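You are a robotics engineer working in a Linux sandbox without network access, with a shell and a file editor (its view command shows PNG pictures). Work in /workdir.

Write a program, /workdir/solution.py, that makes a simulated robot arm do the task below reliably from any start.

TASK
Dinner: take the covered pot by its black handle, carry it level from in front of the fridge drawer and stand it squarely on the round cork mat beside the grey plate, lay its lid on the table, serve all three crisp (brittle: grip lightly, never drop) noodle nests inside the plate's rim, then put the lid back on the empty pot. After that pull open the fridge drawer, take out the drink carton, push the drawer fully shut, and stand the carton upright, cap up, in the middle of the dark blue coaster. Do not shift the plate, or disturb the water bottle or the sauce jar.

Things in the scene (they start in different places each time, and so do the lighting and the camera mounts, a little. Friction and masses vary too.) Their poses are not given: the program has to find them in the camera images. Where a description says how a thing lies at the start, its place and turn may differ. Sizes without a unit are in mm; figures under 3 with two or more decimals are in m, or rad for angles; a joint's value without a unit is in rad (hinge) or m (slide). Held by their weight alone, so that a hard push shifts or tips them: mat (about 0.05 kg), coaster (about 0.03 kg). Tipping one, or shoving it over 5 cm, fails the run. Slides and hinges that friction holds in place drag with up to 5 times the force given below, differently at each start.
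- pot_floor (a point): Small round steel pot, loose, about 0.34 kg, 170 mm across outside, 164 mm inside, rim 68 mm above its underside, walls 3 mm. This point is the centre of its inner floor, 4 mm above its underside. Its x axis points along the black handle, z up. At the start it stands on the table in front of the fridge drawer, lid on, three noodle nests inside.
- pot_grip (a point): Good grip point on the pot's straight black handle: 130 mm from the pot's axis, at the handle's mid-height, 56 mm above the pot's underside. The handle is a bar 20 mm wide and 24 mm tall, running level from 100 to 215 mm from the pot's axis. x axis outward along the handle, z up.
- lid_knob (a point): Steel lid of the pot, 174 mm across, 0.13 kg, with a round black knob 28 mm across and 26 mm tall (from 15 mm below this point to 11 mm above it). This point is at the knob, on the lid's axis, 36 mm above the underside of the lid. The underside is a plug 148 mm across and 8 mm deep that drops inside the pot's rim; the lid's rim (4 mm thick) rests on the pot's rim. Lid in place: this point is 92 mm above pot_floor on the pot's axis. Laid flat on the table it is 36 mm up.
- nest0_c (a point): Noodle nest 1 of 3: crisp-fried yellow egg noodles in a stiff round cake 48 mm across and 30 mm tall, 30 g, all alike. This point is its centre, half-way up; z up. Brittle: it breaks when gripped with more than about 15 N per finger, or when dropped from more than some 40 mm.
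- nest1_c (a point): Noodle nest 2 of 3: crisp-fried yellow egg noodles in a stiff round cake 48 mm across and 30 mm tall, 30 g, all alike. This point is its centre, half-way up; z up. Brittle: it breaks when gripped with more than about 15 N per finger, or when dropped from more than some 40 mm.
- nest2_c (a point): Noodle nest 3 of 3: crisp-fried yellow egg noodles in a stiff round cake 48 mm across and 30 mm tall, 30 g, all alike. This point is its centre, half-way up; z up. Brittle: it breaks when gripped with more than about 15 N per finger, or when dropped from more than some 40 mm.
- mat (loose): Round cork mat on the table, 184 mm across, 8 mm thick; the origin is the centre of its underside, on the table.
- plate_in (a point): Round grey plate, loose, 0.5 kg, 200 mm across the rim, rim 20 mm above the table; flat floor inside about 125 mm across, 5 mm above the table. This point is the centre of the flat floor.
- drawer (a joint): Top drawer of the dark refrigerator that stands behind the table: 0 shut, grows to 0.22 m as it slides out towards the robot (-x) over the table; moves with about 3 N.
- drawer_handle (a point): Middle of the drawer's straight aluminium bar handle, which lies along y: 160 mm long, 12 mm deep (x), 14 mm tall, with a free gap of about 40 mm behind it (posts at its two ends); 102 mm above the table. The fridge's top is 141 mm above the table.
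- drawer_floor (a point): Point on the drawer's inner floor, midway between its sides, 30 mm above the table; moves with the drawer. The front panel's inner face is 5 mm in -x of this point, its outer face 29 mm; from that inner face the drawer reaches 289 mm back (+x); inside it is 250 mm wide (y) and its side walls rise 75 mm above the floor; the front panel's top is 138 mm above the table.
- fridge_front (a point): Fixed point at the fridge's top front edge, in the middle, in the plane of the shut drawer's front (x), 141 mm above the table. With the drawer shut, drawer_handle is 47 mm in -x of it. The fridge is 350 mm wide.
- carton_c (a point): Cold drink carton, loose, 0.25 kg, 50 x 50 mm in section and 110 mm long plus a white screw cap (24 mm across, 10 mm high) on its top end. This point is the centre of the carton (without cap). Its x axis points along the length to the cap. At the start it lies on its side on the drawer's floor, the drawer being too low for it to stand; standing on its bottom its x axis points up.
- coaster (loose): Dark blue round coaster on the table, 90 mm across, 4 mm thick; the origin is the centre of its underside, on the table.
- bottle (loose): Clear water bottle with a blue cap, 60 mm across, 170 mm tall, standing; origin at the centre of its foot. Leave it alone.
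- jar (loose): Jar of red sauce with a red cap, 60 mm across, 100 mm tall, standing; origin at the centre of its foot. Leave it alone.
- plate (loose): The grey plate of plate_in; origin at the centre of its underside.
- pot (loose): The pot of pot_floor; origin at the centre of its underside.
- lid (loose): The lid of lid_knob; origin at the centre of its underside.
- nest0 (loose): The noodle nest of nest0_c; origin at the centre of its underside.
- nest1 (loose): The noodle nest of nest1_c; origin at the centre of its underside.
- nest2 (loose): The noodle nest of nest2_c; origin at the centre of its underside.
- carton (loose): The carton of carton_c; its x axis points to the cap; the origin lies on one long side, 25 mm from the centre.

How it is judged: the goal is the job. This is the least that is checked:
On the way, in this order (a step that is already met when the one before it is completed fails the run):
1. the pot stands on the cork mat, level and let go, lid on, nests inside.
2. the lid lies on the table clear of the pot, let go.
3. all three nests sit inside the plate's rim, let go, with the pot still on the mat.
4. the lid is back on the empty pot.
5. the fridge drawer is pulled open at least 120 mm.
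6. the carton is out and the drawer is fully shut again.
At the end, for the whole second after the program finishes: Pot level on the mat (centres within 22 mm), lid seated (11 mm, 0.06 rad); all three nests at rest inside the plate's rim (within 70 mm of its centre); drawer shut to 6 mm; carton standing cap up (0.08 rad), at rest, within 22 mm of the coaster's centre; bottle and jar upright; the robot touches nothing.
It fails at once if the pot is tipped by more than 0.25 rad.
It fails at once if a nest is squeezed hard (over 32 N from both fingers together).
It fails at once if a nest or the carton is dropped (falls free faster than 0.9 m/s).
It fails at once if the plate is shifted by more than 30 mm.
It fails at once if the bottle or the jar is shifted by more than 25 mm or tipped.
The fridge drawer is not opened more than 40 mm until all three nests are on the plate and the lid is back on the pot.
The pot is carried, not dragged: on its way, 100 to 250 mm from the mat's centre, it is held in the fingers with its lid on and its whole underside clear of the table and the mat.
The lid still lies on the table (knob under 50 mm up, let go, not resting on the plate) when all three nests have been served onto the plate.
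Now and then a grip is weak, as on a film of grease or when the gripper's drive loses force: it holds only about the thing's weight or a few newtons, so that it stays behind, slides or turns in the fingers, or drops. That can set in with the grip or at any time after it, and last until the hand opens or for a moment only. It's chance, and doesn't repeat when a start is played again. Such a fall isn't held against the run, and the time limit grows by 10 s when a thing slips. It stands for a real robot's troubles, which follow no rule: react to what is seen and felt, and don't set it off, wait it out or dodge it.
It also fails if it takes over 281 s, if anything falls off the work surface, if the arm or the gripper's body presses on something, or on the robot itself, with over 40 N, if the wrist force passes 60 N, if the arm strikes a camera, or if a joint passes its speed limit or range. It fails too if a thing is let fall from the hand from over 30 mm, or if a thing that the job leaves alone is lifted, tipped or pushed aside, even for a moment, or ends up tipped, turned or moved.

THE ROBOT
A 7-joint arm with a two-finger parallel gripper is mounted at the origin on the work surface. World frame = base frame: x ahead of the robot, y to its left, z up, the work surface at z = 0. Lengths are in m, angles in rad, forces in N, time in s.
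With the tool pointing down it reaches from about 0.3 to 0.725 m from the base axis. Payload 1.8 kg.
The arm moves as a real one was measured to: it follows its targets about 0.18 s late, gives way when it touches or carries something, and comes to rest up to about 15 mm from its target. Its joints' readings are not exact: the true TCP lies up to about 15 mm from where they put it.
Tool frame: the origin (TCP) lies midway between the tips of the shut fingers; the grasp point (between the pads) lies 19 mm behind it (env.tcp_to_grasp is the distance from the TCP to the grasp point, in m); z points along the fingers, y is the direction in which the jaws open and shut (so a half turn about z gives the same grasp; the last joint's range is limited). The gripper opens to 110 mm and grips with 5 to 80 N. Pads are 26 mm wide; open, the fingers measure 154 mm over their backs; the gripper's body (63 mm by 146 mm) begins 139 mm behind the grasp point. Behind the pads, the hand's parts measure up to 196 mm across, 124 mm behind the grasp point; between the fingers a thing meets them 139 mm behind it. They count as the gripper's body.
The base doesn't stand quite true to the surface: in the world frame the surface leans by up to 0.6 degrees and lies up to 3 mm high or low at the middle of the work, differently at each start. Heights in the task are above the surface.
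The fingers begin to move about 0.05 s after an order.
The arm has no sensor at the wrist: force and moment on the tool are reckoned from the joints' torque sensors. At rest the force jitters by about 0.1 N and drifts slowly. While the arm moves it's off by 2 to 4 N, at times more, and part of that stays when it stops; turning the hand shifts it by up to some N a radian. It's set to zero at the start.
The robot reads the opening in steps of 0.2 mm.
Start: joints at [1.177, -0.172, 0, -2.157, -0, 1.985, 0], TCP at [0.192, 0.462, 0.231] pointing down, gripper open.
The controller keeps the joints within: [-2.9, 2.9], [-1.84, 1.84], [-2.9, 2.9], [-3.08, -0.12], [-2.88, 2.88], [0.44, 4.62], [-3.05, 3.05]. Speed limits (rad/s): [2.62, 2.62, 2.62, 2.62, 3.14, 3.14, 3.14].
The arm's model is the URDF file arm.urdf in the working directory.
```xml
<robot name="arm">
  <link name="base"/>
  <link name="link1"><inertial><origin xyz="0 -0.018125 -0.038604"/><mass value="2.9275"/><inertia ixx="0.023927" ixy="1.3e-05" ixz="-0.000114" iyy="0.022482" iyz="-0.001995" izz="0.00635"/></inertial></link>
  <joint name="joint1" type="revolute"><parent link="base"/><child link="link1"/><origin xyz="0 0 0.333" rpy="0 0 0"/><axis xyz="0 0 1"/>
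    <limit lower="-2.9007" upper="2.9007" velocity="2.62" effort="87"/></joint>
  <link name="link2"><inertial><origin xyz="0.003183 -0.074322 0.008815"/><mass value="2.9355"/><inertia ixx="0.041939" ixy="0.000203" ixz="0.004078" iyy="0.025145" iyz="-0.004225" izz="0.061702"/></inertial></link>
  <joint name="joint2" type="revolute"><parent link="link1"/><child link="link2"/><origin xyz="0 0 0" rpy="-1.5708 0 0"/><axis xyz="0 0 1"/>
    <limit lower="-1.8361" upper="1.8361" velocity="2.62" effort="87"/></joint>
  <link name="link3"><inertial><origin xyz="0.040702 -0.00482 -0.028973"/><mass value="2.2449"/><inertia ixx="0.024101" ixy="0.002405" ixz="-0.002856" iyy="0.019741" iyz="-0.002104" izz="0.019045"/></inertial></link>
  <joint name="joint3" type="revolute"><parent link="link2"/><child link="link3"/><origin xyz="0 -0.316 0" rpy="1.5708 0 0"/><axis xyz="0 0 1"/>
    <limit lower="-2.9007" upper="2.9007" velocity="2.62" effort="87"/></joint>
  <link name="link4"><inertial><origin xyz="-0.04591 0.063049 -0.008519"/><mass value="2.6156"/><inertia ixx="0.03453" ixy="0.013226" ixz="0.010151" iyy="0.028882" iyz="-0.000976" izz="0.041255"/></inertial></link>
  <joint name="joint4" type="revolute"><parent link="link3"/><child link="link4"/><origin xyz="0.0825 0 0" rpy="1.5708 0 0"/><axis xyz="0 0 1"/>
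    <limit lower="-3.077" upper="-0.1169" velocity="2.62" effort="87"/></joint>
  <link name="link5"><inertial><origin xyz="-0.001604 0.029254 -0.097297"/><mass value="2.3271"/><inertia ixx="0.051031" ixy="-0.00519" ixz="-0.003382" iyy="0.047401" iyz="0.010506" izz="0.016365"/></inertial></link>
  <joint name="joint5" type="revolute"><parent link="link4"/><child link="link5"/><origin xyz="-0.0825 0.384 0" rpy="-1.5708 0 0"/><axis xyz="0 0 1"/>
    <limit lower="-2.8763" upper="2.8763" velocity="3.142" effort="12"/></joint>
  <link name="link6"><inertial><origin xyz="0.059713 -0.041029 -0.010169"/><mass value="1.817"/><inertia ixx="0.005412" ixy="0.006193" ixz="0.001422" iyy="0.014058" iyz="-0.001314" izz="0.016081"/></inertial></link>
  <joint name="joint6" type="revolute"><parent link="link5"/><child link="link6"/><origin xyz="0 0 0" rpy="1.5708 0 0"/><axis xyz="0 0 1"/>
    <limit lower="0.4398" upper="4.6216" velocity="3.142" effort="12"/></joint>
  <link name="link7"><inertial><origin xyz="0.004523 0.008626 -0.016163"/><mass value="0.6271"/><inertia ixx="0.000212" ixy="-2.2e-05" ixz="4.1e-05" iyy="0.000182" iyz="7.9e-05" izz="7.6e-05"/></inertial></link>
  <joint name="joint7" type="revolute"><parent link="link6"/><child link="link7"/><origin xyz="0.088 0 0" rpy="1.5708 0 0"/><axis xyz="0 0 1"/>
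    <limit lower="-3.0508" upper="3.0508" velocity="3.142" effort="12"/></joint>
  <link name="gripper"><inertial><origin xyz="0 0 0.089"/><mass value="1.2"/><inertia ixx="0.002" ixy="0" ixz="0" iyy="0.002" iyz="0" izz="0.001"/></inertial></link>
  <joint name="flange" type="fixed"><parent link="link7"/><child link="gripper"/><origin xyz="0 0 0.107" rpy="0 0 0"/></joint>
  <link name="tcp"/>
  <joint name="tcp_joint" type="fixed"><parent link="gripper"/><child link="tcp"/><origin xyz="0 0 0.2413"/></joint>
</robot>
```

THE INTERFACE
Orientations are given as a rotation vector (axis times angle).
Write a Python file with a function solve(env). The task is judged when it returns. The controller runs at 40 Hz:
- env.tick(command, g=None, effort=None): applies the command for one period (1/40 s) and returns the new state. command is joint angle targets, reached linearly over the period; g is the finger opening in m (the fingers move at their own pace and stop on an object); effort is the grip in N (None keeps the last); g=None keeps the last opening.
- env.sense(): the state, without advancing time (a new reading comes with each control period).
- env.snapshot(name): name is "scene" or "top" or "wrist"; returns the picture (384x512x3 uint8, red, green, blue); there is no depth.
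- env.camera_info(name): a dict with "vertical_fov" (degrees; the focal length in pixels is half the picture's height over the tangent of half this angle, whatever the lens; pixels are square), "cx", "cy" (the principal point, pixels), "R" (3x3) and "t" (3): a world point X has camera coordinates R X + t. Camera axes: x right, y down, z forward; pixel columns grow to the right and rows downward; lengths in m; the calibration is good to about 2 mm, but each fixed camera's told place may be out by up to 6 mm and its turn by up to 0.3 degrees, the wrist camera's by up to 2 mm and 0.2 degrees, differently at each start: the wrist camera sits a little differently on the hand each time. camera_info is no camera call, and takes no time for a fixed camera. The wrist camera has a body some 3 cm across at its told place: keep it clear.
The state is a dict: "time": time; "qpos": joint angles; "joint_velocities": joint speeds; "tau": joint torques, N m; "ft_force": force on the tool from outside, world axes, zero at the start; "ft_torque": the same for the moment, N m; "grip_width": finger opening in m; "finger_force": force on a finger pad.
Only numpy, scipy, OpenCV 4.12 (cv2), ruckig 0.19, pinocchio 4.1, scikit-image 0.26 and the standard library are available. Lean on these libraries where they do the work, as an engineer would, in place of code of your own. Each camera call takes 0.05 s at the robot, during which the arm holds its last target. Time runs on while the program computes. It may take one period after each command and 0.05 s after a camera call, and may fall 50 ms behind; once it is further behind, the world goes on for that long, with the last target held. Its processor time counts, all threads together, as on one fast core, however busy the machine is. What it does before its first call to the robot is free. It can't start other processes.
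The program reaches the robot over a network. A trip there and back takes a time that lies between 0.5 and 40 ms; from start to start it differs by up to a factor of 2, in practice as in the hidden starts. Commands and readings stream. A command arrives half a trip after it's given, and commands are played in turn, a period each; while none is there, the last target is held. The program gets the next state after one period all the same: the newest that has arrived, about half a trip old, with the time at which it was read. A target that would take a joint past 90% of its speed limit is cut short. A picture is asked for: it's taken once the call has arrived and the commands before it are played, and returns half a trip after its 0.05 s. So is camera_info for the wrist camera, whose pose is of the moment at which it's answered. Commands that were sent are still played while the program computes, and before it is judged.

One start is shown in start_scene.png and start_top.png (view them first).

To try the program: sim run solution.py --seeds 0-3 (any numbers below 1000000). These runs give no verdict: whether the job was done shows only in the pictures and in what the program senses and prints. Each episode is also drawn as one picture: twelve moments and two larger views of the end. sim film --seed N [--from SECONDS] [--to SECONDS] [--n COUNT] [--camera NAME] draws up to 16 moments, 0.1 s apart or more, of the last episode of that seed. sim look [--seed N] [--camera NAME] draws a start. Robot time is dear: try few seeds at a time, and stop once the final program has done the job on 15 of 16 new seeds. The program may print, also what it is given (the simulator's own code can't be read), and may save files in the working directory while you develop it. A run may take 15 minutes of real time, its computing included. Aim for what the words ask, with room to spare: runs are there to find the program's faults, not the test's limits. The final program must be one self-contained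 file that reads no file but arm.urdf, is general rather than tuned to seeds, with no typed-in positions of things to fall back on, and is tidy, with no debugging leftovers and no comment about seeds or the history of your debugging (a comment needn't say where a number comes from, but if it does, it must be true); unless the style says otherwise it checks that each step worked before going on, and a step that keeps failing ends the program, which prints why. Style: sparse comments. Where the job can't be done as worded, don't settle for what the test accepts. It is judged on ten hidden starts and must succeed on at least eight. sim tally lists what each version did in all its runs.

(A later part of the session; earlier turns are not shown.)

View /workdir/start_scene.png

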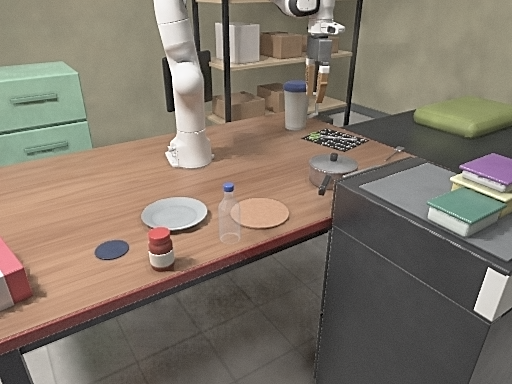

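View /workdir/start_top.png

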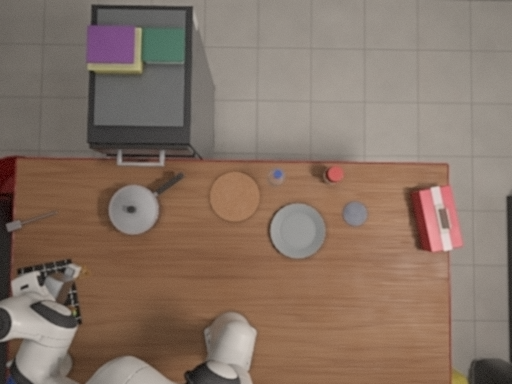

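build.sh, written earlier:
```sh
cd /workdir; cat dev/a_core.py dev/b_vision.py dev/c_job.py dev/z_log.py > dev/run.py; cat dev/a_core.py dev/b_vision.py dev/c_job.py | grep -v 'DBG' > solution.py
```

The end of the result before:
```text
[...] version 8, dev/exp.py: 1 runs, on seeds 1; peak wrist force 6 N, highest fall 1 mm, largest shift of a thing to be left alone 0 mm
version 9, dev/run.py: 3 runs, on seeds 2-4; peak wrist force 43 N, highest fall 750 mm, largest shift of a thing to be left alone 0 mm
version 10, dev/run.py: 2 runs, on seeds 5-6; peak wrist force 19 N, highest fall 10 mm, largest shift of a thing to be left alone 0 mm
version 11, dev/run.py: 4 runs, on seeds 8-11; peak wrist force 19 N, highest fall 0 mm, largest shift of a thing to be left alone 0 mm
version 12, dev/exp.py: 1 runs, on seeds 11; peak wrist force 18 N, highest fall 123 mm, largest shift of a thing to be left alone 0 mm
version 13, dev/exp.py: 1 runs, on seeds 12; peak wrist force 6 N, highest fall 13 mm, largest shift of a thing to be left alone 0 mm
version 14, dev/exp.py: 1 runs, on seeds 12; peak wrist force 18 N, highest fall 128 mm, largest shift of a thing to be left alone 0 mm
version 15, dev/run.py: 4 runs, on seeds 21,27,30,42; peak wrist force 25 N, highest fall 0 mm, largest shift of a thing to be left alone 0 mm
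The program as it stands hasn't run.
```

```bash
cd /workdir && PYTHONPATH=dev python3 - <<'E'
from ed import Ed
e=Ed('b_vision')
e.rep("""        knob, top = (np.median(view.sample(view.colour, np.array([rim_points(middle, r) for r in radii]))[..., 2])
                     for middle, radii in ((underside + KNOB_TOP * axes[:, 2], (0.004, 0.008)), (centre, (0.035, 0.05))))
        if share > best and top - knob > 0.27:""","""        knob = brightness(view, underside + KNOB_TOP * axes[:, 2], (0.004, 0.008))
        if share > best and brightness(view, centre, (0.035, 0.05)) - knob > 0.27:""")
e.rep("""def find_lid(view""","""def brightness(view, centre, radii):
    return np.median(view.sample(view.colour, np.array([rim_points(centre, r) for r in radii]))[..., 2])


def find_lid(view""")
e.save()
e=Ed('c_job')
e.rep("if contrast < 0.6:","if contrast < 0.45:")
e.rep("{1000 * self.drawer_out:.0f}","{1000 * max(self.drawer_out, 0):.0f}")
e.save()
E
sh dev/build.sh; awk 'length>120' solution.py; grep -n -i -E "dbg|seed|debug" solution.py
python3 - <<'E'
import re
s=open('/workdir/solution.py').read()
import ast
t=ast.parse(s)
names=set()
for n in ast.walk(t):
    if isinstance(n,(ast.FunctionDef,ast.ClassDef)): names.add(n.name)
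    if isinstance(n,ast.Name) and isinstance(n.ctx,ast.Store): names.add(n.id)
    if isinstance(n,ast.Attribute) and isinstance(n.ctx,ast.Store): names.add(n.attr)
    if isinstance(n,ast.arg): names.add(n.arg)
for n in sorted(names):
    if len(re.findall(r'\b'+n+r'\b',s))<2: print(n)
E
sim run solution.py --seeds 100-103 2>&1 | tee final1.txt
```

```text
                     for middle, radii in ((underside + KNOB_TOP * axes[:, 2], (0.004, 0.008)), (centre, (0.035, 0.05))))
CAP_H
CAP_R
HANDLE_FROM
max_acceleration
max_jerk
max_velocity
target_position
seed 100: ran (39.73 s, 0.53 s of it while the program computed)
  peaks (forces smoothed over 0.04 s; joint_speed as a share of its limit): {'wrist_N': 14.52, 'joint_speed': 0.54}
  printed:
    10 s, stand the pot on the mat: the fingers met something above the handle
    17 s, stand the pot on the mat: the fingers met something above the handle
    23 s, stand the pot on the mat: the fingers met something above the handle
    30 s, stand the pot on the mat: the fingers met something above the handle
    36 s, stand the pot on the mat: the fingers met something above the handle
    Stopped: could not stand the pot on the mat: the fingers met something above the handle
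seed 101: ran (168.97 s, 1.62 s of it while the program computed)
  peaks (forces smoothed over 0.04 s; joint_speed as a share of its limit): {'wrist_N': 26.17, 'joint_speed': 0.65}
  printed:
    Done in 168 s. Off centre: pot 3 mm, lid 2 mm, farthest nest 34 mm, carton 5 mm. Drawer out -1 mm.
seed 102: ran (173.1 s, 1.52 s of it while the program computed)
  peaks (forces smoothed over 0.04 s; joint_speed as a share of its limit): {'wrist_N': 25.89, 'joint_speed': 0.65}
  printed:
    Done in 172 s. Off centre: pot 2 mm, lid 2 mm, farthest nest 39 mm, carton 5 mm. Drawer out -1 mm.
seed 103: ran (172.65 s, 1.43 s of it while the program computed)
  peaks (forces smoothed over 0.04 s; joint_speed as a share of its limit): {'wrist_N': 24.05, 'joint_speed': 0.65}
  printed:
    Done in 171 s. Off centre: pot 7 mm, lid 2 mm, farthest nest 38 mm, carton 6 mm. Drawer out -0 mm.
seed 100 drawn, picture: /workdir/pics/film_28_100.png
seed 101 drawn, picture: /workdir/pics/film_28_101.png
seed 102 drawn, picture: /workdir/pics/film_28_102.png
seed 103 drawn, picture: /workdir/pics/film_28_103.png
4 run
Traceback (most recent call last):
  File "<stdin>", line 3, in <module>
  File "/workdir/dev/ed.py", line 4, in rep
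    assert s.s.count(a)>=1,a
           ^^^^^^^^^^^^^^^
AssertionError:         knob, top = (np.median(view.sample(view.colour, np.array([rim_points(middle, r) for r in radii]))[..., 2])
                     for middle, radii in ((underside + KNOB_TOP * axes[:, 2], (0.004, 0.008)), (centre, (0.035, 0.05))))
        if share > best and top - knob > 0.27:
```

View /workdir/pics/film_28_100.png

```bash
cd /workdir && grep -n -A4 "knob, top" dev/b_vision.py; grep -n DBG dev/c_job.py dev/a_core.py | head -40; cat dev/show.py dev/z_log.py dev/t2.py; sim run dev/run.py --seeds 100 2>&1 | tee out.txt | cut -c1-220
```

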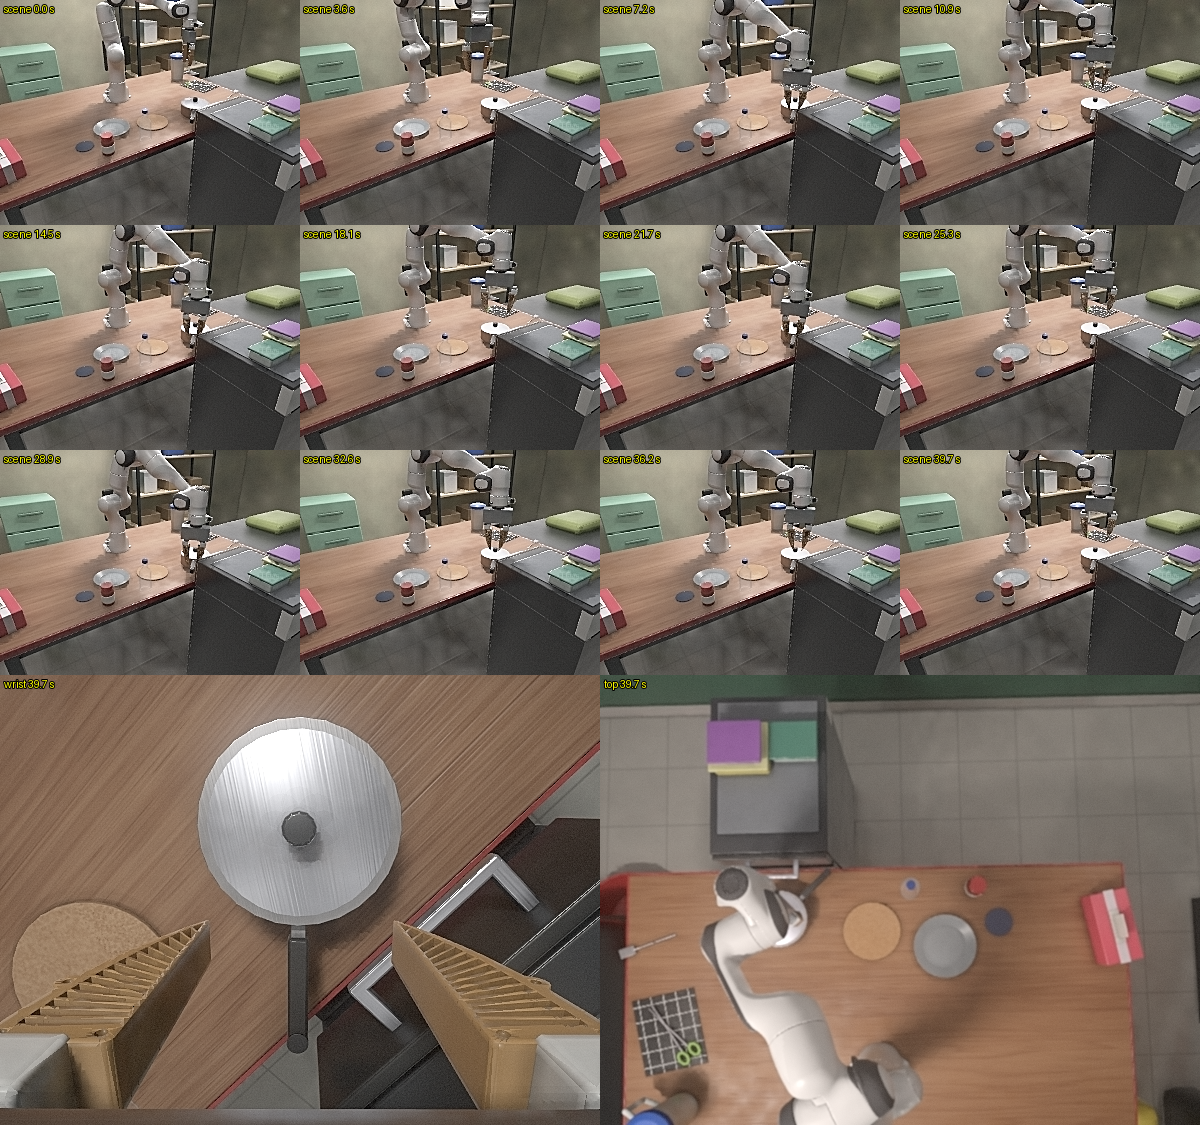

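```text
147:        knob, top = (np.median(view.sample(view.colour, np.array([rim_points(middle, r) for r in radii]))[..., 2])
148-                     for middle, radii in ((underside + KNOB_TOP * axes[:, 2], (0.004, 0.008)), (centre, (0.035, 0.05))))
149-        print("DBG lid", tilt, underside, round(share, 2), round(top - knob, 2))
150-        if share > best and top - knob > 0.27:
151-            found, best = (underside, tilt), share
dev/c_job.py:158:                    print("DBG done", name, self.arm.state["time"])
dev/c_job.py:175:        print("DBG roomiest", hands[best], gaps[best])
dev/c_job.py:199:        print("DBG set down", self.arm.tip - hand[:3])
dev/c_job.py:229:        print("DBG contrast", contrast)
dev/c_job.py:233:        print("DBG pot", self.pot, self.heading, self.mat)
dev/c_job.py:291:        print("DBG held", None if centre is None else R.T @ (centre - tip), self.arm.hand[4])
dev/c_job.py:379:        print("DBG seat", self.lid - self.pot)
dev/c_job.py:432:        print("DBG open pot", rim, share)
dev/c_job.py:445:        print("DBG served", plate, [round(float(span(nest, plate)), 4) for nest in self.on_plate])
dev/c_job.py:506:            print("DBG nest", nest, close[0] - nest, span(nest, self.pot))
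dev/c_job.py:540:        print("DBG drawer", self.drawer_out)
dev/c_job.py:557:        print("DBG slid", self.drawer_out, arm.wrench())
dev/c_job.py:589:                print("DBG carton", found[0], found[1][:, 0])
dev/c_job.py:618:        print("DBG shifted", match.argmax() - top, round(match.max(), 2))
dev/c_job.py:679:        print("DBG off centre", centre - self.coaster)
import sys,pickle,cv2,numpy as np
sys.path.insert(0,'dev'); from plot import plot
L=pickle.load(open(f'log/{sys.argv[1]}.pkl','rb'))
if sys.argv[2]=='v':
    idx=eval(sys.argv[3]) if len(sys.argv)>3 else range(len(L['views'])); ims=[]
    for i in idx:
        v=L['views'][i]; im=v['im'][...,::-1].copy(); cv2.putText(im,f"{i} {v['t']:.1f} {' '.join(v['who'][:2])}",(4,378),0,.55,(0,255,255)); ims.append(im)
    n=3 if len(ims)<=9 else 4 if len(ims)<=16 else 6
    while len(ims)%n: ims.append(ims[0]*0)
    m=np.vstack([np.hstack(ims[i:i+n]) for i in range(0,len(ims),n)]); k=min(1,1900/m.shape[1]); cv2.imwrite('m0.png',cv2.resize(m,None,fx=k,fy=k,interpolation=cv2.INTER_AREA))
else:
    T=np.array(L['t']); a,b=(float(x) for x in sys.argv[3:5]); T=T[(T[:,0]>a)&(T[:,0]<b)]
    plot(T[:,0],[('hand',T[:,8:11]),('err mm',(T[:,13:16]-T[np.maximum(np.arange(len(T))-3,0),8:11])*1000,(-8,8)),('F',T[:,16:19]),('T',T[:,19:22]),('w,ff',np.c_[T[:,22]*1000,T[:,23],T[:,25]]),('q',T[:,1:8])],'m1.png',W=1800,H=220)


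_solve = solve
def solve(env):
    import pickle, sys, hashlib, traceback
    log = dict(t=[], views=[], marks=[]); name = []
    def save():
        if name: pickle.dump(log, open(f"log/{name[0]}.pkl", "wb"))
    vi, st, hh = View.__init__, Arm.step, View.hide_hand
    def init(s, im, lens, R, o):
        vi(s, im, lens, R, o)
        if not name:
            name.append(hashlib.md5(np.round(R, 5).tobytes()).hexdigest()[:6]); print("LOG", name[0])
        f = sys._getframe(2); who = []
        while f and len(who) < 3: who.append(f.f_code.co_name); f = f.f_back
        log['views'].append(dict(im=im, lens=dict(lens), R=R, o=o, t=env.sense()['time'], who=who, hand=None))
        pickle.dump(log['views'][-1], open(f"log/{name[0]}_v.pkl", "ab" if len(log['views']) > 1 else "wb"))
    def hide(s, *a):
        hh(s, *a); log['views'][-1]['hand'] = a
    def step(s, hand=None):
        st(s, hand); x = s.state
        log['t'].append(np.r_[x['time'], x['qpos'], s.hand, s.tip, x['ft_force'], x['ft_torque'], x['grip_width'], x['finger_force'], s.opening, s.effort, s.trim])
        if len(log['t']) % 80 == 0: np.save(f"log/{name[0]}_t.npy", np.array(log['t'], np.float32)) if len(log['t']) % 400 == 0 else None
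    View.__init__, Arm.step, View.hide_hand = init, step, hide
    np.set_printoptions(precision=4, suppress=True, linewidth=200)
    try: _solve(env)
    except Exception: print(traceback.format_exc())
    finally: save()
import sys,pickle,cv2,numpy as np
sys.path.insert(0,'dev'); from plot import plot; from probe2 import fk
L=pickle.load(open(f'log/{sys.argv[1]}.pkl','rb')); T=np.array(L['t']); T=T[(T[:,0]>float(sys.argv[2]))&(T[:,0]<float(sys.argv[3]))]
R=np.array([fk(q)[1] for q in T[:,1:8]]); Ft=np.einsum('nij,ni->nj',R,T[:,16:19]); Tt=np.einsum('nij,ni->nj',R,T[:,19:22])
plot(T[:,0],[('z',T[:,[10,15]]),('pitch',np.c_[R[:,2,0],T[:,12]]),('F tool',Ft),('T tool',Tt),('w',T[:,22].clip(0,.022))],'m1.png',W=1800,H=260)
seed 100: ran (39.81 s, 0.53 s of it while the program computed)
  peaks (forces smoothed over 0.04 s; joint_speed as a share of its limit): {'wrist_N': 14.55, 'joint_speed': 0.54}
  printed:
    LOG cbf087
    DBG bar [0.6064 0.3085 0.1037] 0.15454535
    DBG done find the mat and the drawer 3.175
    DBG contrast 0.8071124
    DBG pot [0.4787 0.2937 0.0028] -0.806850007819989 [0.4324 0.011  0.0017]
    10 s, stand the pot on the mat: the fingers met something above the handle
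    DBG contrast 0.80353916
    DBG pot [0.4786 0.2935 0.0031] -0.8085236479873528 [0.4324 0.011  0.0017]
    17 s, stand the pot on the mat: the fingers met something above the handle
    DBG contrast 0.8142913
    DBG pot [0.4786 0.2935 0.0031] -0.806850007819989 [0.4324 0.011  0.0017]
    23 s, stand the pot on the mat: the fingers met something above the handle
    DBG contrast 0.8165078
    DBG pot [0.4786 0.2935 0.003 ] -0.8085236479873528 [0.4324 0.011  0.0017]
    30 s, stand the pot on the mat: the fingers met something above the handle
    DBG contrast 0.79574776
    DBG pot [0.4786 0.2935 0.003 ] -0.806850007819989 [0.4324 0.011  0.0017]
    36 s, stand the pot on the mat: the fingers met something above the handle
    DBG contrast 0.81087065
    DBG pot [0.4786 0.2935 0.0031] -0.8085236479873528 [0.4324 0.011  0.0017]
    Stopped: could not stand the pot on the mat: the fingers met something above the handle
seed 100 drawn, picture: /workdir/pics/film_29_100.png
1 run
```

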